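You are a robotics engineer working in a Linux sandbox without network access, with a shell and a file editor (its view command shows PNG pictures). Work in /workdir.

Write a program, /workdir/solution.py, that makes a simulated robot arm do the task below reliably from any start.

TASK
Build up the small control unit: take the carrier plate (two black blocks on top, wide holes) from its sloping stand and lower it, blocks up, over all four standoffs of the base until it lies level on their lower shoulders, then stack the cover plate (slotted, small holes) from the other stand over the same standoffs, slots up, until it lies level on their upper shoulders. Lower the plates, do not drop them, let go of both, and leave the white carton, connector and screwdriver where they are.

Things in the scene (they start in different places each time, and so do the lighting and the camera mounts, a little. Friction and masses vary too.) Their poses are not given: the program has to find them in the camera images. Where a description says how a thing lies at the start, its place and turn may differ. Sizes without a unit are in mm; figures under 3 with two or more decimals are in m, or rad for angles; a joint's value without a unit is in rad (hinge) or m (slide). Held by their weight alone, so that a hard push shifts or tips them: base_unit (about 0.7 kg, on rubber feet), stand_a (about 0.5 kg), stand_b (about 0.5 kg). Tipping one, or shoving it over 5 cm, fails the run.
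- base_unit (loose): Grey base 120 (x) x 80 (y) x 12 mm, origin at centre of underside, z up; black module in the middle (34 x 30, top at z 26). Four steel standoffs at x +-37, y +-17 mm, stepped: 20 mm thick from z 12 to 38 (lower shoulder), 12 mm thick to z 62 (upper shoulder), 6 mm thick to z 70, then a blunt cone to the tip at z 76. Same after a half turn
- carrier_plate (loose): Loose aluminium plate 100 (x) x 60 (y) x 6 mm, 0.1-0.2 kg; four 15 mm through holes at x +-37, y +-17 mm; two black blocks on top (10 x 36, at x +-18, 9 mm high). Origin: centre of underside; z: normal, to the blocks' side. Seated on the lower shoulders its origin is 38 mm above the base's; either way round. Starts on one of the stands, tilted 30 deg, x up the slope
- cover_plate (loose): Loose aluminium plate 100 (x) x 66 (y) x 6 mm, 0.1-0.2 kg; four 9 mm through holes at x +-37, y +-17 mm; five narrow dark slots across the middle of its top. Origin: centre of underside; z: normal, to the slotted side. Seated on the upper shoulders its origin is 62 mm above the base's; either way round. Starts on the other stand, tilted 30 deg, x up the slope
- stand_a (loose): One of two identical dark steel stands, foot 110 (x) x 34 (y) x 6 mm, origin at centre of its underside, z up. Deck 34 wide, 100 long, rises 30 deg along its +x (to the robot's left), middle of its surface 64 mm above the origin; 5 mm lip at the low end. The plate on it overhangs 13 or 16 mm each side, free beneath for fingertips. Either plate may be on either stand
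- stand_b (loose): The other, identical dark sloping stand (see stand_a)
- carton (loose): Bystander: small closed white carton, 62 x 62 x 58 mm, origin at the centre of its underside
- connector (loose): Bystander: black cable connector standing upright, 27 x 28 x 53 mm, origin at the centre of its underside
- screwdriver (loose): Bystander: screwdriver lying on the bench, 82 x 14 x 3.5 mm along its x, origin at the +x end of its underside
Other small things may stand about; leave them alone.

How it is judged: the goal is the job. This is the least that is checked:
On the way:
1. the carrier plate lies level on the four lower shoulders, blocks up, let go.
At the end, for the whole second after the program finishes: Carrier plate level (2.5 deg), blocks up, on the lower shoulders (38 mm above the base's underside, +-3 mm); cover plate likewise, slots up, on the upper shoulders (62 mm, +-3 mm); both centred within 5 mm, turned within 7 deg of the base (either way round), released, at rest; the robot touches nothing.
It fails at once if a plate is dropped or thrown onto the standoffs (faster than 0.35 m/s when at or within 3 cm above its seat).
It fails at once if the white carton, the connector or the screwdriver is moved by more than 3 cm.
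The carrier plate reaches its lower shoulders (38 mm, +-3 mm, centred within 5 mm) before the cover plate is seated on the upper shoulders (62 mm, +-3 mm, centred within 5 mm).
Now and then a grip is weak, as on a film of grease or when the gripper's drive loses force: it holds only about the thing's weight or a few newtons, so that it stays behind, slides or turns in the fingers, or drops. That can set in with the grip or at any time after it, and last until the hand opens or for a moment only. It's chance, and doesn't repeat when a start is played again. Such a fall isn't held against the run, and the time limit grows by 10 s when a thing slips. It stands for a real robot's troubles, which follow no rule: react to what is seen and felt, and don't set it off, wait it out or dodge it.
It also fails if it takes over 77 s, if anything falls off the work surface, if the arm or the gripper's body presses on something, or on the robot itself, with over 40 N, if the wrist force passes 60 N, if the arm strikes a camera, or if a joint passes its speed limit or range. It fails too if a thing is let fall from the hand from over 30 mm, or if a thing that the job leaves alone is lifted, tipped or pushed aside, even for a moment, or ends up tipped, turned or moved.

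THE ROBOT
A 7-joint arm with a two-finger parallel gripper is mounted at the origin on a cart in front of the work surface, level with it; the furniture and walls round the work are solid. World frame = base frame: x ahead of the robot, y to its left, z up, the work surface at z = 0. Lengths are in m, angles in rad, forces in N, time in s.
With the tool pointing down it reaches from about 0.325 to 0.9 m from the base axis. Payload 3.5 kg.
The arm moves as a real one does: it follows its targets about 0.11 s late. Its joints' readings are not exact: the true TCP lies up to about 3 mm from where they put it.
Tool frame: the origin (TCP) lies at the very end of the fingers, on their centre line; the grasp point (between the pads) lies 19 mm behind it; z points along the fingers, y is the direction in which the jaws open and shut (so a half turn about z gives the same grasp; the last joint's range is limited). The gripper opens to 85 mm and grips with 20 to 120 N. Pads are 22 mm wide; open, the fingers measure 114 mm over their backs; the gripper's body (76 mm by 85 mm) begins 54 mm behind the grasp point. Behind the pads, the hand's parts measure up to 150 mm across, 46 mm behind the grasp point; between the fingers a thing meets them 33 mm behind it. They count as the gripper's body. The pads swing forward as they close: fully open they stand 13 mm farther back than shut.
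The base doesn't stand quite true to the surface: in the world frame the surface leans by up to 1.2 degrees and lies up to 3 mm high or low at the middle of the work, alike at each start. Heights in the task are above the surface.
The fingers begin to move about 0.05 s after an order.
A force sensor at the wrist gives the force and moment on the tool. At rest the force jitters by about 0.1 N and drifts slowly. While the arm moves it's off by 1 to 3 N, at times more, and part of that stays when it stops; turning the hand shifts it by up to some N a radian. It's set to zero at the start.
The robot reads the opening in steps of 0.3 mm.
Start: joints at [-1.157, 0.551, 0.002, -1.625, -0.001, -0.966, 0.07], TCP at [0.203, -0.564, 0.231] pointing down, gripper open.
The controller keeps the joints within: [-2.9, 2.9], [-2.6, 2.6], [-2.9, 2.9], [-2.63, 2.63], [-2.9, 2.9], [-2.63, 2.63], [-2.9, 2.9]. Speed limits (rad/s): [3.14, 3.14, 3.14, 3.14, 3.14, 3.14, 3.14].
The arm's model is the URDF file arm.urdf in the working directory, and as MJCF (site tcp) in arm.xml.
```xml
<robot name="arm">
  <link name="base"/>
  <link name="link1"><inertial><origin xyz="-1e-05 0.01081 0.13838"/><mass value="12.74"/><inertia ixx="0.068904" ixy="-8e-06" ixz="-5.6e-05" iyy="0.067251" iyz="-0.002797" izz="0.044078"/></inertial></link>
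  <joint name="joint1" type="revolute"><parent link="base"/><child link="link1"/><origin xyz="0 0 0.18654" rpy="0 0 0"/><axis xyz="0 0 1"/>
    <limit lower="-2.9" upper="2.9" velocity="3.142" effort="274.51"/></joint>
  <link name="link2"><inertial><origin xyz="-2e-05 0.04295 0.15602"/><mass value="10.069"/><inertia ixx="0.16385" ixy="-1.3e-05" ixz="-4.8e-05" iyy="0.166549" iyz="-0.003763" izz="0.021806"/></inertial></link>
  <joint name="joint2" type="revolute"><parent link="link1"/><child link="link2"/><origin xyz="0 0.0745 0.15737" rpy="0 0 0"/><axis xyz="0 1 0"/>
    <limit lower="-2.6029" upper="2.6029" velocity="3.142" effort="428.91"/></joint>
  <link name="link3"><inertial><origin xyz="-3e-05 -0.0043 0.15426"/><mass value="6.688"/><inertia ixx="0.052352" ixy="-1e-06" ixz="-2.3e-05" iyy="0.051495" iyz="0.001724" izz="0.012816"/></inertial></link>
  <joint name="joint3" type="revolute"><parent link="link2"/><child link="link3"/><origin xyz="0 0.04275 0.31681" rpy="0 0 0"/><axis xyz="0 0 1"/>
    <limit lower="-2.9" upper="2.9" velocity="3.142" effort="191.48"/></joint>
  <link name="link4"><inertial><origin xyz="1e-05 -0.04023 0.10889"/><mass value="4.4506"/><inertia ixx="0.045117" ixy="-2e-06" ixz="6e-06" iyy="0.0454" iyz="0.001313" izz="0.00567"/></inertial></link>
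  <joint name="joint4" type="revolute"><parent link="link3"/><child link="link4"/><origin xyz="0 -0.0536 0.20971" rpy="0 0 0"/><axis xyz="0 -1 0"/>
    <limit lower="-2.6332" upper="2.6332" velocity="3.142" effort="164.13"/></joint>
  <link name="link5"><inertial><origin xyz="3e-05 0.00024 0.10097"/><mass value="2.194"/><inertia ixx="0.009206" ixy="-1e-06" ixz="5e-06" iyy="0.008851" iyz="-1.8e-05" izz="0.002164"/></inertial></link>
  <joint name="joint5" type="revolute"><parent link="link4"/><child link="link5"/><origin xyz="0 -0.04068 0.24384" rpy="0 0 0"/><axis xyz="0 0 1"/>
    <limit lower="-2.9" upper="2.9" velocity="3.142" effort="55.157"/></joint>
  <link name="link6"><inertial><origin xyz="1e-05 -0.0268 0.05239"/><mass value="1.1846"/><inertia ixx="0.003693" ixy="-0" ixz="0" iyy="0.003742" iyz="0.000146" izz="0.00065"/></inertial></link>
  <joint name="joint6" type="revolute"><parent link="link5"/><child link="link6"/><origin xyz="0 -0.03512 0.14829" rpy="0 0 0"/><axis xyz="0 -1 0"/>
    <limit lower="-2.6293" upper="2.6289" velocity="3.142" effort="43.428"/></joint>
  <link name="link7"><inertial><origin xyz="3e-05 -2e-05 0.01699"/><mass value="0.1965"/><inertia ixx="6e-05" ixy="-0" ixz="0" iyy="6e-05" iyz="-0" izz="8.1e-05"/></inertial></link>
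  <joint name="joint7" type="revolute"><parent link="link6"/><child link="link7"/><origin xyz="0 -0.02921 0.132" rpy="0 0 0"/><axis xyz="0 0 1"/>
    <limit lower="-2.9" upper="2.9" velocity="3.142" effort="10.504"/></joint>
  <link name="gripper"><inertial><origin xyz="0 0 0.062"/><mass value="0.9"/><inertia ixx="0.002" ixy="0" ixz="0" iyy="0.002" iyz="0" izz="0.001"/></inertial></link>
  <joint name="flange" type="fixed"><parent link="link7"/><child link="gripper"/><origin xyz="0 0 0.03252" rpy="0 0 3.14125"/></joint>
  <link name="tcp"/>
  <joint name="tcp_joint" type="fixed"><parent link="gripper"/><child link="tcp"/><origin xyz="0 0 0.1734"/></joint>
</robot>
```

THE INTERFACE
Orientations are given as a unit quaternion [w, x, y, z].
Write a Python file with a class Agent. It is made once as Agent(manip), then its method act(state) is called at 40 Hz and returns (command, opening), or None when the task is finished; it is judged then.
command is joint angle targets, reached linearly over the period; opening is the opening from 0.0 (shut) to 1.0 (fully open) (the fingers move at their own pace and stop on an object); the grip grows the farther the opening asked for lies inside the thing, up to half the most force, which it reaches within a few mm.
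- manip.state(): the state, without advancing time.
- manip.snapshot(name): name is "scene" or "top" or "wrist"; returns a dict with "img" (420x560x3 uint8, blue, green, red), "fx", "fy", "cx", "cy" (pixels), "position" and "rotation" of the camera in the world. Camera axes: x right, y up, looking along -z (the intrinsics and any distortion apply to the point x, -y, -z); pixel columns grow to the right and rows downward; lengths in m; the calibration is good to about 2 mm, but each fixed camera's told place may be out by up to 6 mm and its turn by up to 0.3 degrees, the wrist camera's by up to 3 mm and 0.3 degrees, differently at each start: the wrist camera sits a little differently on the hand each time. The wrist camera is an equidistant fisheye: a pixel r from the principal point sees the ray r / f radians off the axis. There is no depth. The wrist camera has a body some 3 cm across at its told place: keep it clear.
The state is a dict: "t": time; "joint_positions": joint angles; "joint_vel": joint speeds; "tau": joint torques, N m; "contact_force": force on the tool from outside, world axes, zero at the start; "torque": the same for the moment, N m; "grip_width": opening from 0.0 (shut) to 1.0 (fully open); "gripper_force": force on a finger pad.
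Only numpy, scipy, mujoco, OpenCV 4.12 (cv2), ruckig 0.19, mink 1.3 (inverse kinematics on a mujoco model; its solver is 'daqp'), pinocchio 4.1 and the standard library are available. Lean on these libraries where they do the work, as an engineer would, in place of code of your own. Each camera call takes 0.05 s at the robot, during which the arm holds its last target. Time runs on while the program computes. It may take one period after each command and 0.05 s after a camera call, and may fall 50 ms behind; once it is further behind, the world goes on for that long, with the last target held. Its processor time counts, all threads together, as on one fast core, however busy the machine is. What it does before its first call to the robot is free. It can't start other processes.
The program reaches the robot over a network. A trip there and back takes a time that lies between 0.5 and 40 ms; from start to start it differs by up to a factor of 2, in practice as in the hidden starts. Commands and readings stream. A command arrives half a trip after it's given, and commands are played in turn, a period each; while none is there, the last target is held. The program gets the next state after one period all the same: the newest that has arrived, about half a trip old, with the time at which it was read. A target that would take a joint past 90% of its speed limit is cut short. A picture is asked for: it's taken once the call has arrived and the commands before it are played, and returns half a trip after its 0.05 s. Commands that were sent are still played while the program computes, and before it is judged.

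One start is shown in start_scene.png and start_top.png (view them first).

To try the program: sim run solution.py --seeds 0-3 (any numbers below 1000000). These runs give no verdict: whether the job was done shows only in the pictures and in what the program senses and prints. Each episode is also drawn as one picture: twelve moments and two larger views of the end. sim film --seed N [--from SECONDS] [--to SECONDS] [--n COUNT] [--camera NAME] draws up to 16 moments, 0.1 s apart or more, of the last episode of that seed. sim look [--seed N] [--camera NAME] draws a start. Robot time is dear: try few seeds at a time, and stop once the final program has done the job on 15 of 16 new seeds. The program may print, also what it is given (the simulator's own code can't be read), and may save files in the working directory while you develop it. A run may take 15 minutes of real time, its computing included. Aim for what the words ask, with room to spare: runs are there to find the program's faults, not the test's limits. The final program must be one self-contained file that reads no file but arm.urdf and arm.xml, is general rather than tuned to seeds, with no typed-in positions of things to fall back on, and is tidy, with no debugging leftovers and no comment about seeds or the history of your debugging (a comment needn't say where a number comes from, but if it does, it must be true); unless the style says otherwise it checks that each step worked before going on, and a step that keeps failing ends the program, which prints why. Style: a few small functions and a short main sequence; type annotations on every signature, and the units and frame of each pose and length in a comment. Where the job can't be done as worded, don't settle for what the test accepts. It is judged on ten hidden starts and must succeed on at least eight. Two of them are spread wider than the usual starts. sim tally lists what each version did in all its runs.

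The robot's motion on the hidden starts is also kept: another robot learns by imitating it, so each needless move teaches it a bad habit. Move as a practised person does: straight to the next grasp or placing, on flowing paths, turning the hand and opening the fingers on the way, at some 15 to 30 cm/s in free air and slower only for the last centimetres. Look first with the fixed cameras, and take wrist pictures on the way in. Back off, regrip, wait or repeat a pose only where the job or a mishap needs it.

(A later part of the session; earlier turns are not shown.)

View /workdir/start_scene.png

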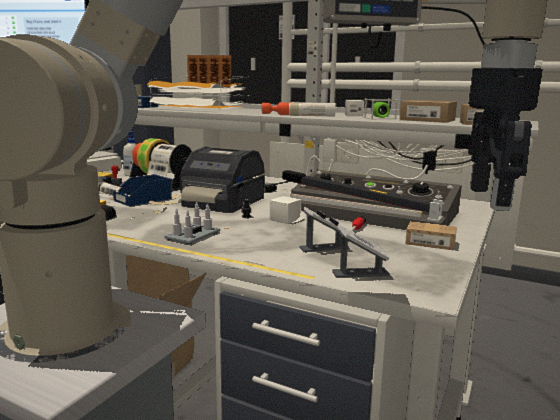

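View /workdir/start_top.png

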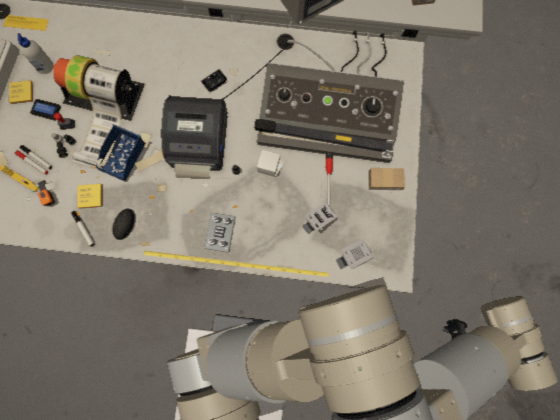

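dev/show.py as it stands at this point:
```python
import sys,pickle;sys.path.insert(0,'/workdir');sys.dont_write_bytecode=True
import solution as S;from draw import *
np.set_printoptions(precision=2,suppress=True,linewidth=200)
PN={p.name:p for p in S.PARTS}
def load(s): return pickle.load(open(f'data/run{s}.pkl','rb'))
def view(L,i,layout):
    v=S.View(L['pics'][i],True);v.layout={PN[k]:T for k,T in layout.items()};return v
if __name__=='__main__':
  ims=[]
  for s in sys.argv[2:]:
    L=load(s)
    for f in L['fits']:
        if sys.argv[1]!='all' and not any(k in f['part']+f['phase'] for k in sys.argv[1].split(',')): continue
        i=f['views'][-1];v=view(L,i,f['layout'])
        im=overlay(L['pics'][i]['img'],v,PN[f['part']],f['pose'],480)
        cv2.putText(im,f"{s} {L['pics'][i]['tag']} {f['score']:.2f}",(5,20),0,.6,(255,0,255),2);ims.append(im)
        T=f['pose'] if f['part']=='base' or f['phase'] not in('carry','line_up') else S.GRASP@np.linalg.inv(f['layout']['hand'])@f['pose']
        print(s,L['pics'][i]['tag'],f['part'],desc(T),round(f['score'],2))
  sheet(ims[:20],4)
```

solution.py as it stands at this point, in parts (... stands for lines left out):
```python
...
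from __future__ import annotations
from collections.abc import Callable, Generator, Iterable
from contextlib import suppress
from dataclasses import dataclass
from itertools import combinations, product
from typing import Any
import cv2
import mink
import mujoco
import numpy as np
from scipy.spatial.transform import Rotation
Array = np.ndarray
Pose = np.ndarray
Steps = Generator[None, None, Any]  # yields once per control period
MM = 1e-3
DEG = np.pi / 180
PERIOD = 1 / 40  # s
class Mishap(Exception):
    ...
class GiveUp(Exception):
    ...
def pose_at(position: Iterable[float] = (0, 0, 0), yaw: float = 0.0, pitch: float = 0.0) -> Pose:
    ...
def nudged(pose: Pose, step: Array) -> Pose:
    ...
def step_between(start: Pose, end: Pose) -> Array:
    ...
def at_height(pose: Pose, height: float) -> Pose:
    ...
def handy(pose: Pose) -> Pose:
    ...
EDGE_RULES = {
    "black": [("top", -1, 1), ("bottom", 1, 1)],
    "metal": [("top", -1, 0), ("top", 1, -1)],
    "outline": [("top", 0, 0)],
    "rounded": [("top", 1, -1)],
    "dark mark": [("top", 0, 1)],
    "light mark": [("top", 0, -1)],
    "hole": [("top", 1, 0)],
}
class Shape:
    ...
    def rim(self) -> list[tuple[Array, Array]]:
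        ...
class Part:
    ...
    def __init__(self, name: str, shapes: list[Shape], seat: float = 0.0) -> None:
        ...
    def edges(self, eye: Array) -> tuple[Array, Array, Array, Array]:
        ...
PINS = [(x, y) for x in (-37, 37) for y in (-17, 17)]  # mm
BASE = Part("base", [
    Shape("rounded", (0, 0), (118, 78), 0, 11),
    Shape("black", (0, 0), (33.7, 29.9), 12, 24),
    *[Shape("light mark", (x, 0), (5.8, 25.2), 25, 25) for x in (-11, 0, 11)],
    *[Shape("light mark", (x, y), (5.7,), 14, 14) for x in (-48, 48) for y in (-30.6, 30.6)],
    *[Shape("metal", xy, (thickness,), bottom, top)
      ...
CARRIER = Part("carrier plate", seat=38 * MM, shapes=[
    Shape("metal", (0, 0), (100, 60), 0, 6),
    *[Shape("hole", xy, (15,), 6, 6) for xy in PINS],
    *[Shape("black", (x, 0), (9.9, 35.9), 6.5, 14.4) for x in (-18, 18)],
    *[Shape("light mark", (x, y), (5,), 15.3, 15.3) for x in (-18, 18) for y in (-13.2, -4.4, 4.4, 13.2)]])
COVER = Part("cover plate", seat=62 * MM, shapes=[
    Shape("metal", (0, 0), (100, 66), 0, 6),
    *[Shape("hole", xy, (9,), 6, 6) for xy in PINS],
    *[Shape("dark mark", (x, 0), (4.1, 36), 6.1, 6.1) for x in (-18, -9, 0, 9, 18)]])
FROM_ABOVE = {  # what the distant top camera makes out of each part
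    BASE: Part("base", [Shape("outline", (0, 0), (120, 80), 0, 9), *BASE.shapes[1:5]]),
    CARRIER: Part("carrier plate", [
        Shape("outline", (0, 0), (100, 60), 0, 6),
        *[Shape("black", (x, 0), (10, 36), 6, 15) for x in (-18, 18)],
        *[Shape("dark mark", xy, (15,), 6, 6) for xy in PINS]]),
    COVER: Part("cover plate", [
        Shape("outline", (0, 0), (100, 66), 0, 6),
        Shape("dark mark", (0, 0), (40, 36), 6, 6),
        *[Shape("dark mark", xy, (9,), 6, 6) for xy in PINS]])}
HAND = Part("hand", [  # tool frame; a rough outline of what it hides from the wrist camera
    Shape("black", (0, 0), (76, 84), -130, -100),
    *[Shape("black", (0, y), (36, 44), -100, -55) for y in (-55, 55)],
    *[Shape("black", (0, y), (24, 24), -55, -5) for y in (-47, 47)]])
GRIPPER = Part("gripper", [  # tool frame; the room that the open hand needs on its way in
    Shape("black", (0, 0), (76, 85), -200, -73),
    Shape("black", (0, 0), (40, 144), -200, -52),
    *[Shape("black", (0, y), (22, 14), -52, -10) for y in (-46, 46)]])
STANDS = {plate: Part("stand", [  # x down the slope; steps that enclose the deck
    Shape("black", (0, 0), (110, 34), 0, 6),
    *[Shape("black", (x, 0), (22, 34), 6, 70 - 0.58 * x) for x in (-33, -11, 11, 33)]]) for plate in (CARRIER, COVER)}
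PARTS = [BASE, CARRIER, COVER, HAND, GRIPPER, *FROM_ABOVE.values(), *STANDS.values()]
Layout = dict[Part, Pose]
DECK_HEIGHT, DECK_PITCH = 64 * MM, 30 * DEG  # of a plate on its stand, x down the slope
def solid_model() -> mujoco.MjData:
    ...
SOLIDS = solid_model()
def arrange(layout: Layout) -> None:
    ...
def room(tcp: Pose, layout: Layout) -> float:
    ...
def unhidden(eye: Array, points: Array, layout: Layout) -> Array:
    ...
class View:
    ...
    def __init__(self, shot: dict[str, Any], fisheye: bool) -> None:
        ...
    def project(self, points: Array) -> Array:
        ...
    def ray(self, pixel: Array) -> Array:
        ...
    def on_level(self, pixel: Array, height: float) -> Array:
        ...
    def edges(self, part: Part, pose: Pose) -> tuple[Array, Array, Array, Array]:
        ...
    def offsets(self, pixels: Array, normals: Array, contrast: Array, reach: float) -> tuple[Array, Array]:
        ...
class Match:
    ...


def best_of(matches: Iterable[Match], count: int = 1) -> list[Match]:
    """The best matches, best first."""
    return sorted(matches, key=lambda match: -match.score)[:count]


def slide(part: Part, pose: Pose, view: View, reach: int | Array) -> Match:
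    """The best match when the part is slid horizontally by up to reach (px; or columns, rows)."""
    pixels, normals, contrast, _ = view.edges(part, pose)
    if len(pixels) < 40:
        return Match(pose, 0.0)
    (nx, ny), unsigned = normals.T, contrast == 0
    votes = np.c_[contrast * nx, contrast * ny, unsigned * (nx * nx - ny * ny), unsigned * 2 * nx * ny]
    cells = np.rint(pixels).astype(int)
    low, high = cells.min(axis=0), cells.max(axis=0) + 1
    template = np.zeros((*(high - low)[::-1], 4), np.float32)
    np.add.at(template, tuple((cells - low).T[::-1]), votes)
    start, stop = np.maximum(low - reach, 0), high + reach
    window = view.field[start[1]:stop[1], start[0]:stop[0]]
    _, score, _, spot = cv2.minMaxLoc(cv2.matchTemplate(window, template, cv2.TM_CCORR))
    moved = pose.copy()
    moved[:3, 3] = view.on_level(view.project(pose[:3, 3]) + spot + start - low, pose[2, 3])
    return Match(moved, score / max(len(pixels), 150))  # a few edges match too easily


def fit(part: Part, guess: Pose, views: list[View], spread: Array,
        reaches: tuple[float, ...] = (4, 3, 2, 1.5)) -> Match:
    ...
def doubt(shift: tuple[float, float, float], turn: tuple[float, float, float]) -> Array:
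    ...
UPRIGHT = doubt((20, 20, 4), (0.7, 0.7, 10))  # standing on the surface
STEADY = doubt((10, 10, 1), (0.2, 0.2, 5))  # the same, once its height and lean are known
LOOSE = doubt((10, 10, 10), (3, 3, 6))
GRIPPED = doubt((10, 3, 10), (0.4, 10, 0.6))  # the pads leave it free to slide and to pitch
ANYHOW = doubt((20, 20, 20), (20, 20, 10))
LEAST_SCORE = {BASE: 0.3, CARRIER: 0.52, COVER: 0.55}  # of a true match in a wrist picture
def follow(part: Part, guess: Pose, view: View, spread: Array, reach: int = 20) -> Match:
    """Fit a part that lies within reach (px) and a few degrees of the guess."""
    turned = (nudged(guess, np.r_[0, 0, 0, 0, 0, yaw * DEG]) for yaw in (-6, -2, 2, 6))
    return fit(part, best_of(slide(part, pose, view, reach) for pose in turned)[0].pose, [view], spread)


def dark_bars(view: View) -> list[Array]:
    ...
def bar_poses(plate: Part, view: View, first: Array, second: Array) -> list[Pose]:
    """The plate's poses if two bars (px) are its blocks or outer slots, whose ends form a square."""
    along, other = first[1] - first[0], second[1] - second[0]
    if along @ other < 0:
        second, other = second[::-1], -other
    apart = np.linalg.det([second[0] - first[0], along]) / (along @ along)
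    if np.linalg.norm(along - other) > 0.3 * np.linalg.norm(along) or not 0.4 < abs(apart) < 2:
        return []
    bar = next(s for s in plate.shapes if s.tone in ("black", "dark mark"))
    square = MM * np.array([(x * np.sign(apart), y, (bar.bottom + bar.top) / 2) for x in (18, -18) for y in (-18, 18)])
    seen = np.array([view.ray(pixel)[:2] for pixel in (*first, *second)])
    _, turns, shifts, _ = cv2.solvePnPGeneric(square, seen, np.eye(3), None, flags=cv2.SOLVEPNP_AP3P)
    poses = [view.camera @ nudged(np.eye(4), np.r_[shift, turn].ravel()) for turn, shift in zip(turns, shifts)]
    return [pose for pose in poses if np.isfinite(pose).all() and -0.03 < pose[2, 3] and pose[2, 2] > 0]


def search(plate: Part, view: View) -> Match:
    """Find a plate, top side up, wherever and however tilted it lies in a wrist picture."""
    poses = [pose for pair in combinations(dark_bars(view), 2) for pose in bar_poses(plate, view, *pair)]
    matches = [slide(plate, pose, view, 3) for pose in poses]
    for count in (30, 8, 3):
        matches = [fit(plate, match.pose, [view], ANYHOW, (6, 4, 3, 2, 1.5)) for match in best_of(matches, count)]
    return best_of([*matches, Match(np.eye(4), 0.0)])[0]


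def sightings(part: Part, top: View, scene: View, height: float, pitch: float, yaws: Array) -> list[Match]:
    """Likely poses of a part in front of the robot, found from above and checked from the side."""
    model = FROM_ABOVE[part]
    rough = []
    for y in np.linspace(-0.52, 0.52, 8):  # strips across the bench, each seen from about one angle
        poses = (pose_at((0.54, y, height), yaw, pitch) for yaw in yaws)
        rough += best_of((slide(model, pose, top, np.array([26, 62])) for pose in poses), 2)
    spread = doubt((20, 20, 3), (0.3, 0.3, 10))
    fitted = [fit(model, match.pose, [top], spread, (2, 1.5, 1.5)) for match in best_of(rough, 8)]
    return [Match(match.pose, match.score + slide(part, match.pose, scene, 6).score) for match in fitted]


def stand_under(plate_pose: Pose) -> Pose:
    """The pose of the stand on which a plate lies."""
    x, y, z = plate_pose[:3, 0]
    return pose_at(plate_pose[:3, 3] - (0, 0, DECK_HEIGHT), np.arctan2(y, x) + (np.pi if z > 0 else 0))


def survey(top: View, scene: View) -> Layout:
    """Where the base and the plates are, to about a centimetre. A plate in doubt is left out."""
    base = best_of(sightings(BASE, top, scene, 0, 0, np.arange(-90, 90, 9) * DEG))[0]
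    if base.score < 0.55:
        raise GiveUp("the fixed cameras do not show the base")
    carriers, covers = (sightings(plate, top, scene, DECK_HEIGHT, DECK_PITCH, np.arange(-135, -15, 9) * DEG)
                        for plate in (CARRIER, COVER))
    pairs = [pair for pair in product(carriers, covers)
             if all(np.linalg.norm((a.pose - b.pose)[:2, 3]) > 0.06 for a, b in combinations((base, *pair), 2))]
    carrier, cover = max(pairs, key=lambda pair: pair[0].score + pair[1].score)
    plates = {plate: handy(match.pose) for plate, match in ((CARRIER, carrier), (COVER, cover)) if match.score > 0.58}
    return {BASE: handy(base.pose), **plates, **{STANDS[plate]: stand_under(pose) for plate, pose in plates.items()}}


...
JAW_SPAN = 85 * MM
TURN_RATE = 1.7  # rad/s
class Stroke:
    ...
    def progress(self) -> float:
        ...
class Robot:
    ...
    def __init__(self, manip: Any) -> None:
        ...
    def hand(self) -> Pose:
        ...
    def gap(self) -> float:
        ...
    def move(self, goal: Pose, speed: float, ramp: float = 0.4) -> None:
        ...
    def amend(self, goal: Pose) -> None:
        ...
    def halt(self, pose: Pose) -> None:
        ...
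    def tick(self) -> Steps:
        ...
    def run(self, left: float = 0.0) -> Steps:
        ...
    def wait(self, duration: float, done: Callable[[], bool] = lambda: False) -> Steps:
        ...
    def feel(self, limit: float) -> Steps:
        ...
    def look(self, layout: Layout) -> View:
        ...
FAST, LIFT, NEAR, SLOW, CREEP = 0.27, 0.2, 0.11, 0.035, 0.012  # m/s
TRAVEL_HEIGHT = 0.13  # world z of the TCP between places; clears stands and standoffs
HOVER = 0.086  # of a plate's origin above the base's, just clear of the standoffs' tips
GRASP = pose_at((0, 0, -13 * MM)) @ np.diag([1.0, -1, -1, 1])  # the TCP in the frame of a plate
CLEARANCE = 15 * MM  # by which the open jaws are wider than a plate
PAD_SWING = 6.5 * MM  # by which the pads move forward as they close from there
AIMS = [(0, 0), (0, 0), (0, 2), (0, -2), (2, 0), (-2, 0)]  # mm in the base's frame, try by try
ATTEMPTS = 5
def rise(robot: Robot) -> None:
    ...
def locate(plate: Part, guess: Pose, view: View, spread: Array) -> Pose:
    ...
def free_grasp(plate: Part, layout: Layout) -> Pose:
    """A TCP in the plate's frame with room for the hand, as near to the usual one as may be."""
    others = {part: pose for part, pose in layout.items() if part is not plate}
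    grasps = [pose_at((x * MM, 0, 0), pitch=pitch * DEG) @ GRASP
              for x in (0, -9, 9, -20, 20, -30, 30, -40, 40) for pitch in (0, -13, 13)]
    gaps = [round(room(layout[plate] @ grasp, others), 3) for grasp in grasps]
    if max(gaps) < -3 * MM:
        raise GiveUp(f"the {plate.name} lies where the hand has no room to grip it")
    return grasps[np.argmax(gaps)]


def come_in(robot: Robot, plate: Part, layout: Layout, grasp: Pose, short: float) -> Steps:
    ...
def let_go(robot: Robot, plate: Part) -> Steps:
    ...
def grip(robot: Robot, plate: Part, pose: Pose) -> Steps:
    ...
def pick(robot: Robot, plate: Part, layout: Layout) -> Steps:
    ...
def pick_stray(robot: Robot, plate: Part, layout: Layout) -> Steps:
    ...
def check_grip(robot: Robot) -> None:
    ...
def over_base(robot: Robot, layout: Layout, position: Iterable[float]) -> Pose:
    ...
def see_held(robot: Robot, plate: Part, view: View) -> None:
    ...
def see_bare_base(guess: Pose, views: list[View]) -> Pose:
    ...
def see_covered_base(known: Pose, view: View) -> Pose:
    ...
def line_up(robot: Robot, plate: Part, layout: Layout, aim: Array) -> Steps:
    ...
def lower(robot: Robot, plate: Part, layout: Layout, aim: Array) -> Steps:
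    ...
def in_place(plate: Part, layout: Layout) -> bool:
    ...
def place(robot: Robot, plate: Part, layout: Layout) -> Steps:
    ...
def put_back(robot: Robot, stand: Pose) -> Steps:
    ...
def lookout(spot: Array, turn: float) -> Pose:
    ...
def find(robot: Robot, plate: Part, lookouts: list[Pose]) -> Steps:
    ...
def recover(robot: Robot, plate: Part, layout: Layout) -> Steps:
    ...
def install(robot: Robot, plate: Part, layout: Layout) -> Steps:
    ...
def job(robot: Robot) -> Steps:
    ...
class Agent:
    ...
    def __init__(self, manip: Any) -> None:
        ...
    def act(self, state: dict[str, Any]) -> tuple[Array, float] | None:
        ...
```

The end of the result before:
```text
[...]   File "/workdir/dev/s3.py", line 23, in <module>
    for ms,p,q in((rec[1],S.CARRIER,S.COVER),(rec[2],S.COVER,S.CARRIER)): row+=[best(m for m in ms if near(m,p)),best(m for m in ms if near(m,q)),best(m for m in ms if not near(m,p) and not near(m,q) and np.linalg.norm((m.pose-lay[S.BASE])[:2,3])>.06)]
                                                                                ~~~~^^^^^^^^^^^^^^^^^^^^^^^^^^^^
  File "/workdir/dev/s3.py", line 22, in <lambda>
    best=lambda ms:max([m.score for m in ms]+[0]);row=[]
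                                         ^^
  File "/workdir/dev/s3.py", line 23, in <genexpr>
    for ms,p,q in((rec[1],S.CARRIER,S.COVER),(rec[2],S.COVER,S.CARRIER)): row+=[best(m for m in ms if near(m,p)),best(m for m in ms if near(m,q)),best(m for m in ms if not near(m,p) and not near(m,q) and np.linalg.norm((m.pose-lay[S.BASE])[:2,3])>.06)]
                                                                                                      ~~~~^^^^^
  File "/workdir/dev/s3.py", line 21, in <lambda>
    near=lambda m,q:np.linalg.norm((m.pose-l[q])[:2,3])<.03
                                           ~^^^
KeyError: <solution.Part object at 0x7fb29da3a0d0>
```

```bash
cd /workdir; sed -i 's/for p in S.PARTS}/for p in S.PARTS[::-1]}/' dev/show.py; python dev/s3.py
```

```text
48
[(22, array([1.13, 0.  , 0.45, 0.53, 0.84, 0.45, 0.82, 0.  , 0.  , 0.96]))]
car true,swap,false | cov true,swap,false | swap margin, mm, deg, base
[[0.83 0.   0.37 0.53 0.   0.4  0.37 0.   0.   0.72]
 [0.83 0.   0.39 0.88 0.   0.42 0.54 0.   0.   0.73]
 [0.85 0.   0.39 0.89 0.64 0.42 0.57 0.   0.   0.75]]
[[ 1.27  0.89  0.49  1.55  0.94  0.57  1.82 11.5   1.75  1.07]
 [ 1.31  0.94  0.5   1.56  0.97  0.62  1.88 12.46  2.24  1.08]
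 [ 1.32  0.95  0.5   1.57  0.98  0.66  2.3  12.92  2.83  1.09]] 1.3474463558958334
```

```bash
cd /workdir; python - <<'E'
s=open('solution.py').read()
def R(a,b):
    global s
    assert a in s,a
    s=s.replace(a,b)
R('''def slide(part: Part, pose: Pose, view: View, reach: int | Array) -> Match:
    """The best match when the part is slid horizontally by up to reach (px; or columns, rows)."""''','''def slide(part: Part, pose: Pose, view: View, reach: int | Array, count: int = 1) -> list[Match]:
    """The count best places when the part is slid horizontally by up to reach (px; or columns, rows)."""''')
R("        return Match(pose, 0.0)\n    (nx","        return [Match(pose, 0.0)]\n    (nx")
i=s.index("    _, score, _, spot");j=s.index("def fit(")
s=s[:i]+'''    scores = cv2.matchTemplate(window, template, cv2.TM_CCORR) / max(len(pixels), 150)  # a few edges match too easily
    matches = []
    for _ in range(count):
        _, score, _, spot = cv2.minMaxLoc(scores)
        cv2.circle(scores, spot, 15, 0, cv2.FILLED)
        moved = pose.copy()
        moved[:3, 3] = view.on_level(view.project(pose[:3, 3]) + spot + start - low, pose[2, 3])
        matches.append(Match(moved, score))
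    return matches


'''+s[j:]
R("best_of(slide(part, pose, view, reach) for pose","best_of(slide(part, pose, view, reach)[0] for pose")
R("[slide(plate, pose, view, 3) for","[slide(plate, pose, view, 3)[0] for")
i=s.index("    model = FROM_ABOVE");j=s.index("def stand_under")
s=s[:i]+'''    model, strips = FROM_ABOVE[part], np.linspace(-0.5, 0.5, 6)  # world y; each is seen from about one angle
    rough = [match for y, yaw in product(strips, yaws)
             for match in slide(model, pose_at((0.54, y, height), yaw, pitch), top, np.array([35, 62]), 2)]
    places: list[Match] = []
    for match in best_of(rough, 40):
        if all(apart(match, place) for place in places):
            places.append(match)
    fitted = [fit(model, place.pose, [top], doubt((20, 20, 3), (0.3, 0.3, 10)), (2, 2, 1.5, 1.5)) for place in places[:6]]
    return [Match(match.pose, match.score + slide(part, match.pose, scene, 6)[0].score) for match in fitted]


'''+s[j:]
R('''def slide(''','''def apart(first: Match, second: Match) -> bool:
    """Whether two matches are too far apart to be the same thing."""
    return bool(np.linalg.norm((first.pose - second.pose)[:2, 3]) > 0.06)


def slide(''')
R('''product(carriers, covers)
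             if all(np.linalg.norm((a.pose - b.pose)[:2, 3]) > 0.06 for a, b in combinations((base, *pair), 2))]''','''product(carriers, covers) if all(apart(*two) for two in combinations((base, *pair), 2))]''')
R("    apart = np.linalg.det","    spacing = np.linalg.det");R("abs(apart)","abs(spacing)");R("np.sign(apart)","np.sign(spacing)")
R("np.arange(-90, 90, 9)","np.arange(-90, 90, 10)");R("np.arange(-135, -15, 9)","np.arange(-135, -15, 11)")
R("best_of(rough, 40)","best_of(rough, len(rough))");R("if all(apart(match, place) for","if len(places) < 6 and all(apart(match, place) for");R("places[:6]","places")
open('solution.py','w').write(s)
E
python dev/s3.py
```

```text
48
[]
car true,swap,false | cov true,swap,false | swap margin, mm, deg, base
[[0.76 0.   0.4  0.85 0.   0.4  0.47 0.   0.   0.7 ]
 [0.78 0.53 0.41 0.88 0.52 0.4  0.48 0.   0.   0.72]
 [0.83 0.57 0.41 0.92 0.63 0.4  0.49 0.   0.   0.77]]
[[ 1.27  0.87  0.51  1.52  0.96  0.53  1.15 11.54  2.48  1.06]
 [ 1.29  0.91  0.51  1.54  0.99  0.55  1.23 12.49  2.52  1.08]
 [ 1.31  0.93  0.52  1.59  1.    0.64  1.53 13.25  3.05  1.09]] 1.0294595068958332
```

```bash
cd /workdir; python - <<'E'
s=open('solution.py').read()
def R(a,b):
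    global s
    assert a in s,a
    s=s.replace(a,b)
R("match.score > 0.58}","match.score > 0.68}")
R('''    gaps = [round(room(layout[plate] @ grasp, others), 3) for grasp in grasps]
    if max(gaps) < -3 * MM:
''','''    grasps = [grasp for grasp in grasps if -(layout[plate] @ grasp)[2, 2] > np.cos(55 * DEG)]
    gaps = [round(room(layout[plate] @ grasp, others), 3) for grasp in grasps]
    if not gaps or max(gaps) < -3 * MM:
''')
open('solution.py','w').write(s)
E
awk 'length>120{print FILENAME": "FNR}' solution.py; cat solution.py
```

```text
solution.py: 404
"""Stack the carrier plate and then the cover plate over the standoffs of the base.

The fixed cameras find the parts roughly; wrist pictures taken on the way in fix them by fitting
their edges. The held plate and the base are measured in the same pictures, so the errors of the
camera mount and of the joint readings largely cancel.

Lengths are in m and angles in rad unless marked. A Pose is a 4x4 matrix, in the world frame
unless marked. The parts' frames have their origin at the centre of the underside and z up.
"""
from __future__ import annotations

from collections.abc import Callable, Generator, Iterable
from contextlib import suppress
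from dataclasses import dataclass
from itertools import combinations, product
from typing import Any

import cv2
import mink
import mujoco
import numpy as np
from scipy.spatial.transform import Rotation

Array = np.ndarray
Pose = np.ndarray
Steps = Generator[None, None, Any]  # yields once per control period

MM = 1e-3
DEG = np.pi / 180
PERIOD = 1 / 40  # s


class Mishap(Exception):
    """A step did not work, but may be tried again."""


class GiveUp(Exception):
    """The job cannot be finished."""


# ---------------------------------------------------------------- poses

def pose_at(position: Iterable[float] = (0, 0, 0), yaw: float = 0.0, pitch: float = 0.0) -> Pose:
    """The pose at a position (m), turned about z and then about its own y (rad)."""
    cy, sy, cp, sp = np.cos(yaw), np.sin(yaw), np.cos(pitch), np.sin(pitch)
    x, y, z = position
    return np.array([[cy * cp, -sy, cy * sp, x], [sy * cp, cy, sy * sp, y], [-sp, 0, cp, z], [0, 0, 0, 1]])


def nudged(pose: Pose, step: Array) -> Pose:
    """The pose shifted by step[:3] (m) and turned in place by step[3:] (rad), in world axes."""
    out = pose.copy()
    out[:3, 3] += step[:3]
    out[:3, :3] = cv2.Rodrigues(step[3:])[0] @ pose[:3, :3]
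    return out


def step_between(start: Pose, end: Pose) -> Array:
    """The step (m and rad, world axes) by which `nudged` takes start to end."""
    turn = Rotation.from_matrix(end[:3, :3] @ start[:3, :3].T).as_rotvec()
    return np.r_[end[:3, 3] - start[:3, 3], turn]


def at_height(pose: Pose, height: float) -> Pose:
    """The pose moved straight up or down to a world z (m)."""
    return pose_at((0, 0, height - pose[2, 3])) @ pose


def handy(pose: Pose) -> Pose:
    """Of a part's two half turns, the one with x ahead and to the right: the camera's side."""
    bearing = np.arctan2(pose[1, 3], pose[0, 3]) - 40 * DEG
    return pose if pose[:2, 0] @ (np.cos(bearing), np.sin(bearing)) > 0 else pose @ pose_at(yaw=np.pi)


# ---------------------------------------------------------------- the parts

# Per tone, the rims that show as edges: (level, side, contrast). Side is 1 towards the camera,
# -1 away from it, 0 all round; contrast is 1 if darker inside, -1 if lighter, 0 if unknown.
EDGE_RULES = {
    "black": [("top", -1, 1), ("bottom", 1, 1)],
    "metal": [("top", -1, 0), ("top", 1, -1)],
    "outline": [("top", 0, 0)],
    "rounded": [("top", 1, -1)],
    "dark mark": [("top", 0, 1)],
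    "light mark": [("top", 0, -1)],
    "hole": [("top", 1, 0)],
}


@dataclass(frozen=True)
class Shape:
    """An upright box, or a cylinder if it has one size only; mm, in its part's frame."""
    tone: str
    centre: tuple[float, float]
    size: tuple[float, ...]
    bottom: float
    top: float

    def rim(self) -> list[tuple[Array, Array]]:
        """Points (mm) some 3 mm apart round the outline, each with its outward normal."""
        if len(self.size) == 1:
            angles = np.linspace(0, 2 * np.pi, max(8, round(self.size[0] * 1.2)), endpoint=False)
            return [(self.centre + n * self.size[0] / 2, n) for n in np.c_[np.cos(angles), np.sin(angles)]]
        rim = []
        for normal in np.array([(1, 0), (0, 1), (-1, 0), (0, -1)]):
            along = np.abs(normal[::-1]) * self.size
            count = max(1, round(along.sum() / 3.5))
            middle = self.centre + normal * self.size / 2
            rim += [(middle + ((i + 0.5) / count - 0.5) * along, normal) for i in range(count)]
        return rim


class Part:
    """A rigid thing made of shapes, of which the first is its body."""

    def __init__(self, name: str, shapes: list[Shape], seat: float = 0.0) -> None:
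        self.name, self.shapes = name, shapes
        self.seat = seat  # m above the base's origin, when in place
        self.width = shapes[0].size[-1] * MM  # m, along y
        self.rims = np.array([[*xy * MM, getattr(s, level) * MM, *normal, side, contrast]
                              for s in shapes for xy, normal in s.rim()
                              for level, side, contrast in EDGE_RULES[s.tone]])
        self.posts = MM * np.reshape([[*s.centre, z, s.size[0] / 2]
                                      for s in shapes if s.tone == "metal" and len(s.size) == 1
                                      for z in np.arange(s.bottom + 3, s.top, 4)], (-1, 4))

    def edges(self, eye: Array) -> tuple[Array, Array, Array, Array]:
        """Edge points (m), tangents, outward normals and contrasts as seen from eye; part frame."""
        facing = np.sum((eye[:2] - self.rims[:, :2]) * self.rims[:, 3:5], axis=1)
        rims = self.rims[facing * self.rims[:, 5] >= 0]
        across = (eye[:2] - self.posts[:, :2])[:, ::-1] * (1, -1)
        across /= np.linalg.norm(across, axis=1, keepdims=True)
        across, posts = np.r_[across, -across], np.r_[self.posts, self.posts]
        flanks = np.c_[posts[:, :2] + across * posts[:, 3:], posts[:, 2]]
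        outward = np.c_[np.r_[rims[:, 3:5], across], np.zeros(len(rims) + len(posts))]
        along = np.r_[outward[:len(rims), [1, 0, 2]] * (1, -1, 0), np.tile((0, 0, 1), (len(posts), 1))]
        return np.r_[rims[:, :3], flanks], along, outward, np.r_[rims[:, 6], np.zeros(len(posts))]


PINS = [(x, y) for x in (-37, 37) for y in (-17, 17)]  # mm
BASE = Part("base", [
    Shape("rounded", (0, 0), (118, 78), 0, 11),
    Shape("black", (0, 0), (33.7, 29.9), 12, 24),
    *[Shape("light mark", (x, 0), (5.8, 25.2), 25, 25) for x in (-11, 0, 11)],
    *[Shape("light mark", (x, y), (5.7,), 14, 14) for x in (-48, 48) for y in (-30.6, 30.6)],
    *[Shape("metal", xy, (thickness,), bottom, top)
      for xy in PINS for thickness, bottom, top in ((19.2, 12, 38), (11.6, 38, 62), (6, 62, 70))]])
CARRIER = Part("carrier plate", seat=38 * MM, shapes=[
    Shape("metal", (0, 0), (100, 60), 0, 6),
    *[Shape("hole", xy, (15,), 6, 6) for xy in PINS],
    *[Shape("black", (x, 0), (9.9, 35.9), 6.5, 14.4) for x in (-18, 18)],
    *[Shape("light mark", (x, y), (5,), 15.3, 15.3) for x in (-18, 18) for y in (-13.2, -4.4, 4.4, 13.2)]])
COVER = Part("cover plate", seat=62 * MM, shapes=[
    Shape("metal", (0, 0), (100, 66), 0, 6),
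    *[Shape("hole", xy, (9,), 6, 6) for xy in PINS],
    *[Shape("dark mark", (x, 0), (4.1, 36), 6.1, 6.1) for x in (-18, -9, 0, 9, 18)]])
FROM_ABOVE = {  # what the distant top camera makes out of each part
    BASE: Part("base", [Shape("outline", (0, 0), (120, 80), 0, 9), *BASE.shapes[1:5]]),
    CARRIER: Part("carrier plate", [
        Shape("outline", (0, 0), (100, 60), 0, 6),
        *[Shape("black", (x, 0), (10, 36), 6, 15) for x in (-18, 18)],
        *[Shape("dark mark", xy, (15,), 6, 6) for xy in PINS]]),
    COVER: Part("cover plate", [
        Shape("outline", (0, 0), (100, 66), 0, 6),
        Shape("dark mark", (0, 0), (40, 36), 6, 6),
        *[Shape("dark mark", xy, (9,), 6, 6) for xy in PINS]])}
HAND = Part("hand", [  # tool frame; a rough outline of what it hides from the wrist camera
    Shape("black", (0, 0), (76, 84), -130, -100),
    *[Shape("black", (0, y), (36, 44), -100, -55) for y in (-55, 55)],
    *[Shape("black", (0, y), (24, 24), -55, -5) for y in (-47, 47)]])
GRIPPER = Part("gripper", [  # tool frame; the room that the open hand needs on its way in
    Shape("black", (0, 0), (76, 85), -200, -73),
    Shape("black", (0, 0), (40, 144), -200, -52),
    *[Shape("black", (0, y), (22, 14), -52, -10) for y in (-46, 46)]])
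STANDS = {plate: Part("stand", [  # x down the slope; steps that enclose the deck
    Shape("black", (0, 0), (110, 34), 0, 6),
    *[Shape("black", (x, 0), (22, 34), 6, 70 - 0.58 * x) for x in (-33, -11, 11, 33)]]) for plate in (CARRIER, COVER)}
PARTS = [BASE, CARRIER, COVER, HAND, GRIPPER, *FROM_ABOVE.values(), *STANDS.values()]
Layout = dict[Part, Pose]

DECK_HEIGHT, DECK_PITCH = 64 * MM, 30 * DEG  # of a plate on its stand, x down the slope


# ---------------------------------------------------------------- seeing

def solid_model() -> mujoco.MjData:
    """The parts as movable solids, slightly shrunk so that they do not hide their own edges."""
    spec = mujoco.MjSpec()
    for part in PARTS:
        body = spec.worldbody.add_body(mocap=True)
        for s in part.shapes:
            if s.top > s.bottom:
                half = (np.r_[s.size, s.top - s.bottom] / 2 - 0.15) * MM
                kind = mujoco.mjtGeom.mjGEOM_BOX if len(half) == 3 else mujoco.mjtGeom.mjGEOM_CYLINDER
                body.add_geom(type=kind, size=np.resize(half, 3), pos=np.r_[s.centre, (s.top + s.bottom) / 2] * MM)
    return mujoco.MjData(spec.compile())


SOLIDS = solid_model()


def arrange(layout: Layout) -> None:
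    """Put the solids where the layout has them, and the others out of the way."""
    SOLIDS.mocap_pos[:] = (0, 0, -9)
    for part, pose in layout.items():
        SOLIDS.mocap_pos[PARTS.index(part)] = pose[:3, 3]
        mujoco.mju_mat2Quat(SOLIDS.mocap_quat[PARTS.index(part)], pose[:3, :3].ravel())
    mujoco.mj_kinematics(SOLIDS.model, SOLIDS)


def room(tcp: Pose, layout: Layout) -> float:
    """The gap (m, up to 5 mm) between the open hand at tcp and the parts in the layout."""
    arrange({**layout, GRIPPER: tcp})
    is_hand = SOLIDS.model.geom_bodyid == PARTS.index(GRIPPER) + 1
    return min(mujoco.mj_geomDistance(SOLIDS.model, SOLIDS, a, b, 5 * MM, None)
               for a, b in product(np.flatnonzero(is_hand), np.flatnonzero(~is_hand)))


def unhidden(eye: Array, points: Array, layout: Layout) -> Array:
    """Which points (m, world) can be seen from eye (m, world) past the parts in the layout."""
    arrange(layout)
    hit, share = np.zeros(len(points), np.int32), np.zeros(len(points))
    mujoco.mj_multiRay(SOLIDS.model, SOLIDS, eye, (points - eye).ravel(), None, True, -1,
                       hit, share, None, len(points), 5.0)
    return (hit < 0) | (share > 1)


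class View:
    """One picture, with its camera and the things known to stand in its way."""

    def __init__(self, shot: dict[str, Any], fisheye: bool) -> None:
        self.fisheye = fisheye
        self.layout: Layout = {}
        self.camera = pose_at(shot["position"])  # x right, y down, z ahead
        self.camera[:3, :3] = Rotation.from_quat(shot["rotation"], scalar_first=True).as_matrix() * (1, -1, -1)
        self.eye = self.camera[:3, 3]
        self.focal, self.centre = np.array([shot["fx"], shot["fy"]]), np.array([shot["cx"], shot["cy"]])
        self.grey = cv2.cvtColor(shot["img"], cv2.COLOR_BGR2GRAY)
        light = cv2.GaussianBlur(np.float32(self.grey / 255) ** 2, (3, 3), 0.6)  # about linear: blur shifts no edge
        gx, gy = cv2.Scharr(light, -1, 1, 0, scale=1 / 32), cv2.Scharr(light, -1, 0, 1, scale=1 / 32)
        self.slope = cv2.merge([gx, gy])
        self.level = cv2.blur(light, (7, 7)) + 0.015
        size = cv2.magnitude(gx, gy) + 1e-6
        scale = 1 / (size + 0.05 * self.level)
        # Edge directions with and without their sign, little affected by light and shadow.
        self.field = cv2.merge([gx * scale, gy * scale, (gx * gx - gy * gy) * scale / size, 2 * gx * gy * scale / size])

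    def project(self, points: Array) -> Array:
        """Pixels of points (m, world)."""
        local = (points - self.eye) @ self.camera[:3, :3]
        if not self.fisheye:
            return self.centre + self.focal * local[..., :2] / local[..., 2:]
        radius = np.hypot(local[..., :1], local[..., 1:2]) + 1e-12
        return self.centre + self.focal * local[..., :2] / radius * np.arctan2(radius, local[..., 2:])

    def ray(self, pixel: Array) -> Array:
        """The direction in which a pixel looks, in the camera's frame, with z = 1."""
        flat = (pixel - self.centre) / self.focal
        angle = np.linalg.norm(flat) + 1e-12
        return np.r_[flat * np.tan(angle) / angle if self.fisheye else flat, 1]

    def on_level(self, pixel: Array, height: float) -> Array:
        """The point (m, world) that a pixel sees at a world z (m)."""
        ray = self.camera[:3, :3] @ self.ray(pixel)
        return self.eye + ray * (height - self.eye[2]) / ray[2]

    def edges(self, part: Part, pose: Pose) -> tuple[Array, Array, Array, Array]:
        """The visible edges: pixels, normals, contrasts, and their shift (px) per step of the pose."""
        turn, origin = pose[:3, :3], pose[:3, 3]
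        points, along, outward, contrast = part.edges((self.eye - origin) @ turn)
        points = points @ turn.T + origin
        pixels = self.project(points)
        keep = unhidden(self.eye, points, {**self.layout, part: pose})
        keep &= np.all((pixels > 3) & (pixels < np.array(self.level.shape[::-1]) - 4), axis=1)
        points, pixels = points[keep], pixels[keep]
        jacobian = (self.project(points[:, None] + 1e-5 * np.eye(3)) - pixels[:, None]) / 1e-5
        normals = np.einsum("ni,nij->nj", along[keep] @ turn.T, jacobian)[:, ::-1] * (1, -1)
        normals *= np.sign(np.einsum("ni,nij,nj->n", outward[keep] @ turn.T, jacobian, normals))[:, None]
        normals /= np.linalg.norm(normals, axis=1, keepdims=True) + 1e-12
        shift = np.einsum("nij,nj->ni", jacobian, normals)
        return pixels, normals, contrast[keep], np.c_[shift, np.cross(points - origin, shift)]

    def offsets(self, pixels: Array, normals: Array, contrast: Array, reach: float) -> tuple[Array, Array]:
        """How far (px) along each normal the picture shows the edge, and how clearly (0 to 1)."""
        steps = np.arange(-reach - 0.5, reach + 0.6, 0.5)
        grid = (pixels[:, None] + steps[:, None] * normals[:, None]).astype(np.float32)
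        slope = cv2.remap(self.slope, grid, None, cv2.INTER_CUBIC)
        across = np.einsum("nsj,nj->ns", slope, normals)
        across = np.where(contrast[:, None] == 0, np.abs(across), across * contrast[:, None])
        before, middle, after, steps = across[:, :-2], across[:, 1:-1], across[:, 2:], steps[1:-1]
        is_edge = (middle >= before) & (middle > after) & (middle > 0.85 * np.linalg.norm(slope[:, 1:-1], axis=2))
        faint = 0.04 * self.level[tuple(pixels.astype(int).T[::-1])][:, None]
        clarity = is_edge * middle ** 2 / (middle ** 2 + faint ** 2)
        best = np.arange(len(pixels)), np.argmax(clarity / (1 + (steps / reach) ** 2), axis=1)
        peak = 0.25 * (after - before) / np.maximum(2 * middle - before - after, 1e-6)
        return steps[best[1]] + peak[best].clip(-0.5, 0.5), clarity[best]
< truncated lines 298-530 >
....strokes):
            self.halt(self.goal)
        self.reach_task.set_target(mink.SE3.from_matrix(self.target))
        for _ in range(2):
            velocity = mink.solve_ik(self.ordered, [self.reach_task, self.elbow_task], PERIOD, "daqp",
                                     damping=1e-5, limits=self.limits)
            self.ordered.integrate_inplace(velocity, PERIOD)
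        yield
        if self.holding and self.gap() < self.holding.width - 7 * MM:
            self.holding = None
            raise Mishap("it slipped out of the fingers")

    def run(self, left: float = 0.0) -> Steps:
        """Play the strokes until their path has only left (m) to go."""
        while sum(np.linalg.norm(s.step[:3]) * (1 - s.progress()) for s in self.strokes) > left:
            yield from self.tick()

    def wait(self, duration: float, done: Callable[[], bool] = lambda: False) -> Steps:
        """Play for duration (s) or until done; returns whether it is done."""
        for _ in range(round(duration / PERIOD)):
            yield from self.tick()
            if done():
                return True
        return False

    def feel(self, limit: float) -> Steps:
        """Play the strokes out, or stop on a force of limit (N); returns whether there was one."""
        forces, lag = [self.state["contact_force"]] * 2, 4  # periods by which the arm trails
        while self.strokes or (lag := lag - 1):
            yield from self.tick()
            forces.append(self.state["contact_force"])
            if np.linalg.norm(np.mean(forces[-2:], axis=0) - np.median(forces, axis=0)) > limit:
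                self.halt(self.hand())
                return True
        return False

    def look(self, layout: Layout) -> View:
        """A wrist picture, in which the hand and the things in layout stand in the way."""
        view = View(self.manip.snapshot("wrist"), True)
        view.layout = {**layout, HAND: view.camera @ np.linalg.inv(self.mount)}
        return view


# ---------------------------------------------------------------- the job

FAST, LIFT, NEAR, SLOW, CREEP = 0.27, 0.2, 0.11, 0.035, 0.012  # m/s
TRAVEL_HEIGHT = 0.13  # world z of the TCP between places; clears stands and standoffs
HOVER = 0.086  # of a plate's origin above the base's, just clear of the standoffs' tips
GRASP = pose_at((0, 0, -13 * MM)) @ np.diag([1.0, -1, -1, 1])  # the TCP in the frame of a plate
CLEARANCE = 15 * MM  # by which the open jaws are wider than a plate
PAD_SWING = 6.5 * MM  # by which the pads move forward as they close from there
AIMS = [(0, 0), (0, 0), (0, 2), (0, -2), (2, 0), (-2, 0)]  # mm in the base's frame, try by try
ATTEMPTS = 5


def rise(robot: Robot) -> None:
    """Queue a straight lift to the travel height."""
    robot.move(at_height(robot.goal, max(robot.goal[2, 3], TRAVEL_HEIGHT)), LIFT)


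def locate(plate: Part, guess: Pose, view: View, spread: Array) -> Pose:
    """The plate's pose in a wrist picture: near the guess, or else anywhere."""
    match = follow(plate, guess, view, spread)
    if match.score < LEAST_SCORE[plate] + 0.1:
        match = best_of([match, search(plate, view)])[0]
    if match.score < LEAST_SCORE[plate]:
        raise Mishap("the wrist camera does not show it")
    return match.pose if match.pose[:3, 0] @ guess[:3, 0] > 0 else match.pose @ pose_at(yaw=np.pi)


def free_grasp(plate: Part, layout: Layout) -> Pose:
    """A TCP in the plate's frame with room for the hand, as near to the usual one as may be."""
    others = {part: pose for part, pose in layout.items() if part is not plate}
    grasps = [pose_at((x * MM, 0, 0), pitch=pitch * DEG) @ GRASP
              for x in (0, -9, 9, -20, 20, -30, 30, -40, 40) for pitch in (0, -13, 13)]
    grasps = [grasp for grasp in grasps if -(layout[plate] @ grasp)[2, 2] > np.cos(55 * DEG)]
    gaps = [round(room(layout[plate] @ grasp, others), 3) for grasp in grasps]
    if not gaps or max(gaps) < -3 * MM:
        raise GiveUp(f"the {plate.name} lies where the hand has no room to grip it")
    return grasps[np.argmax(gaps)]


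def come_in(robot: Robot, plate: Part, layout: Layout, grasp: Pose, short: float) -> Steps:
    """Head for a grasp (plate frame) until short (m) of it, measuring the plate on the way."""
    robot.opening = plate.width + CLEARANCE
    guess = layout[plate]
    tcp = guess @ grasp
    robot.move(tcp @ pose_at((0, 0, -max(0.1, (tcp[2, 3] - TRAVEL_HEIGHT) / tcp[2, 2]))), FAST)
    robot.move(tcp @ pose_at((0, 0, -short)), NEAR)
    yield from robot.run(left=0.085 - short)
    seen = layout[plate] = locate(plate, guess, robot.look({}), LOOSE)
    if np.linalg.norm(seen[:3, 3] - guess[:3, 3]) > 0.03 or seen[:3, 2] @ guess[:3, 2] < np.cos(12 * DEG):
        raise Mishap("it is not where it was seen")
    robot.amend(seen @ grasp @ pose_at((0, 0, -short)))


def let_go(robot: Robot, plate: Part) -> Steps:
    """Open the fingers until they are clear of the plate."""
    robot.holding, robot.opening = None, plate.width + CLEARANCE
    yield from robot.wait(0.8, lambda: robot.gap() > plate.width + 4 * MM)


def grip(robot: Robot, plate: Part, pose: Pose) -> Steps:
    """Close on the plate, which lies at pose; if the grip feels weak, take it once more."""
    for _ in range(2):
        for opening in np.linspace(robot.opening, plate.width - 12 * MM, 11):
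            robot.opening = opening
            yield from robot.tick()
        if (yield from robot.wait(0.5, lambda: robot.state["gripper_force"] > 30)):
            robot.holding, robot.held = plate, np.linalg.inv(robot.hand()) @ pose
            return
        yield from let_go(robot, plate)
    raise Mishap("the grip is not firm")


def pick(robot: Robot, plate: Part, layout: Layout) -> Steps:
    """Grip the plate on its stand, across its width."""
    yield from come_in(robot, plate, layout, GRASP, short=0.025)
    layout[STANDS[plate]] = stand_under(layout[plate])
    robot.move(layout[plate] @ GRASP, 0.07, ramp=0.3)
    yield from robot.run(left=0.03)
    if (yield from robot.feel(12)):
        raise Mishap("the fingers met something on the way in")
    yield from grip(robot, plate, layout[plate])


def pick_stray(robot: Robot, plate: Part, layout: Layout) -> Steps:
    """Grip the plate wherever a mishap has left it, feeling the way down."""
    grasp = free_grasp(plate, layout)
    low = layout[plate][2, 3] < 0.035  # then the fingertips may meet what it lies on
    yield from come_in(robot, plate, layout, grasp, short=0.07 if low else 0.03)
    tcp = layout[plate] @ grasp
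    robot.move(tcp @ pose_at((0, 0, -10 * MM)), SLOW, ramp=0.3)
    robot.move(tcp @ pose_at((0, 0, PAD_SWING if low else 0)), CREEP, ramp=0.2)
    touched = yield from robot.feel(7)
    if touched and (np.linalg.inv(tcp) @ robot.goal)[2, 3] < -9 * MM:
        raise Mishap("the fingers met something on the way in")
    if touched or low:
        robot.move(robot.goal @ pose_at((0, 0, -PAD_SWING)), SLOW, ramp=0.1)
        yield from robot.run()
    yield from grip(robot, plate, layout[plate])


def check_grip(robot: Robot) -> None:
    """Make sure that the plate is held so that the hand will clear the base."""
    slid = GRASP @ robot.held
    if abs(slid[0, 3]) > 12 * MM or slid[2, 3] > 10 * MM or slid[2, 2] < np.cos(15 * DEG):
        raise Mishap("it needs a better grip")


def over_base(robot: Robot, layout: Layout, position: Iterable[float]) -> Pose:
    """The TCP that holds the plate level at a position (m) in the base's frame."""
    return layout[BASE] @ pose_at(position) @ np.linalg.inv(robot.held)


def see_held(robot: Robot, plate: Part, view: View) -> None:
    """Measure how the plate sits in the fingers."""
    view.layout[plate] = locate(plate, view.layout[HAND] @ robot.held, view, GRIPPED)
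    robot.held = np.linalg.inv(view.layout[HAND]) @ view.layout[plate]


def see_bare_base(guess: Pose, views: list[View]) -> Pose:
    """The base's pose from the pictures taken so far on the way in."""
    match = fit(BASE, guess, views, UPRIGHT) if len(views) > 1 else follow(BASE, guess, views[0], UPRIGHT, 35)
    if match.score < LEAST_SCORE[BASE]:
        raise Mishap("the base is not where it was seen")
    return match.pose


def see_covered_base(known: Pose, view: View) -> Pose:
    """The base's pose under the carrier: as known, unless the carrier shows that it has moved."""
    seat = pose_at((0, 0, CARRIER.seat))
    view.layout[BASE] = known
    seen = locate(CARRIER, known @ seat, view, STEADY) @ np.linalg.inv(seat)
    moved = np.any(np.abs(step_between(known, seen)) > doubt((2, 2, 5), (3, 3, 2)))
    return seen if moved else known


def line_up(robot: Robot, plate: Part, layout: Layout, aim: Array) -> Steps:
    """Carry the plate to above the standoffs, off centre by aim (m, base frame), looking on the way."""
    check_grip(robot)
    side = np.clip((np.linalg.inv(layout[BASE]) @ robot.goal)[1, 3], -0.045, 0.045)
    rise(robot)
    robot.move(over_base(robot, layout, (-0.045, side, 0.14)), FAST)  # from here the camera sees past the plate
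    robot.move(over_base(robot, layout, (*aim, HOVER)), NEAR)
    views = []
    for left in (0.07, 0.02) if plate is CARRIER else (0.05,):
        yield from robot.run(left)
        views.append(robot.look({}))
        see_held(robot, plate, views[-1])
        check_grip(robot)
        base = layout[BASE]
        layout[BASE] = see_bare_base(base, views) if plate is CARRIER else see_covered_base(base, views[-1])
        robot.amend(over_base(robot, layout, (*aim, HOVER)))


def lower(robot: Robot, plate: Part, layout: Layout, aim: Array) -> Steps:
    """Lower the plate until it is felt to land; returns whether that was on its shoulders."""
    yield from robot.run(left=0.004)
    robot.move(over_base(robot, layout, (*aim, plate.seat + 4 * MM)), SLOW, ramp=0.25)
    robot.move(over_base(robot, layout, (*aim, plate.seat - 4 * MM)), CREEP, ramp=0.25)
    if not (yield from robot.feel(5)):  # a weak grip lets the fingers slide on unfelt
        see_held(robot, plate, robot.look({BASE: layout[BASE]}))
    return (np.linalg.inv(layout[BASE]) @ robot.hand() @ robot.held)[2, 3] < plate.seat + 5 * MM


def in_place(plate: Part, layout: Layout) -> bool:
    """Whether the plate was last seen level and centred on its shoulders."""
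    local = np.linalg.inv(layout[BASE] @ pose_at((0, 0, plate.seat))) @ layout[plate]
    return bool(np.all(np.abs(local[:3, 3]) < 5 * MM) and local[2, 2] > np.cos(3 * DEG) and abs(local[1, 0]) < 7 * DEG)


def place(robot: Robot, plate: Part, layout: Layout) -> Steps:
    """Seat the held plate, let go and check; if it catches, lift it and aim afresh."""
    for aim in np.array(AIMS) * MM:
        yield from line_up(robot, plate, layout, aim)
        if (yield from lower(robot, plate, layout, aim)):
            break
        print(f"The {plate.name} caught on the standoffs.")
    else:
        raise Mishap("it keeps catching on the standoffs")
    yield from let_go(robot, plate)
    layout[plate] = locate(plate, robot.hand() @ robot.held, robot.look({BASE: layout[BASE]}), LOOSE)
    if not in_place(plate, layout):
        raise Mishap("it does not lie on its shoulders")
    layout[BASE] = at_height(layout[BASE], layout[plate][2, 3] - plate.seat)  # known best from this near
    rise(robot)


def put_back(robot: Robot, stand: Pose) -> Steps:
    """Lay the held plate on a stand, a little uphill of the lip."""
    tcp = stand @ pose_at((0, 0, DECK_HEIGHT), pitch=DECK_PITCH) @ pose_at((-4 * MM, 0, 0)) @ np.linalg.inv(robot.held)
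    rise(robot)
    robot.move(at_height(tcp, tcp[2, 3] + 0.08), FAST)
    robot.move(at_height(tcp, tcp[2, 3] + 0.012), NEAR)
    robot.move(at_height(tcp, tcp[2, 3] - 0.012), CREEP)
    yield from robot.run(left=0.022)
    yield from robot.feel(5)


def lookout(spot: Array, turn: float) -> Pose:
    """A TCP from which the camera overlooks a spot (m, world xy), turned (rad) from straight outwards."""
    return pose_at((*spot, 0.2), np.arctan2(spot[1], spot[0]) + turn) @ pose_at((-0.06, 0, 0)) @ GRASP


def find(robot: Robot, plate: Part, lookouts: list[Pose]) -> Steps:
    """Search for the plate from here, then from one lookout after another; returns its pose."""
    for tcp in (None, *lookouts):
        if tcp is not None:
            rise(robot)
            robot.move(tcp, FAST)
            yield from robot.run()
        match = search(plate, robot.look({}))
        if match.score > LEAST_SCORE[plate]:
            return handy(match.pose)
    raise GiveUp(f"the {plate.name} cannot be found top side up")


def recover(robot: Robot, plate: Part, layout: Layout) -> Steps:
    """Free the hand and find the plate again."""
    robot.halt(robot.target)
    if robot.holding:
        with suppress(Mishap):
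            yield from put_back(robot, layout[STANDS[plate]])
        robot.halt(robot.target)
    yield from let_go(robot, plate)
    yield from robot.wait(0.3)  # for a fallen plate to come to rest
    layout[plate] = yield from find(robot, plate, [lookout(robot.goal[:2, 3], turn * DEG) for turn in (-40, 40, -120)])
    rise(robot)


def install(robot: Robot, plate: Part, layout: Layout) -> Steps:
    """Take one plate to its seat, starting again from wherever a mishap leaves it."""
    if plate not in layout:  # the arm may have hidden it from the top camera
        spots = np.linspace(robot.home[:2, 3], layout[BASE][:2, 3], 5)[1:-1]
        layout[plate] = yield from find(robot, plate, [lookout(spot, -20 * DEG) for spot in spots])
        layout[STANDS[plate]] = stand_under(layout[plate])
    for attempt in range(ATTEMPTS):
        try:
            yield from (pick_stray if attempt else pick)(robot, plate, layout)
            return (yield from place(robot, plate, layout))
        except Mishap as mishap:
            print(f"Trouble with the {plate.name}: {mishap}.")
        yield from recover(robot, plate, layout)
        if in_place(plate, layout):
            return
    raise GiveUp(f"the {plate.name} is not seated after {ATTEMPTS} attempts")


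def job(robot: Robot) -> Steps:
    """The main sequence."""
    layout = survey(*(View(robot.manip.snapshot(name), False) for name in ("top", "scene")))
    yield from install(robot, CARRIER, layout)
    yield from install(robot, COVER, layout)
    yield from robot.run()


class Agent:
    """Plays the job, one control period per call."""

    def __init__(self, manip: Any) -> None:
        cv2.setNumThreads(1)
        self.robot = Robot(manip)
        self.steps = job(self.robot)

    def act(self, state: dict[str, Any]) -> tuple[Array, float] | None:
        """Joint targets (rad) and opening (0 to 1), or None at the end."""
        self.robot.state = state
        try:
            next(self.steps)
        except StopIteration:
            return None
        except GiveUp as reason:
            print(f"Giving up: {reason}.")
            return None
        return self.robot.ordered.q, self.robot.opening / JAW_SPAN
```

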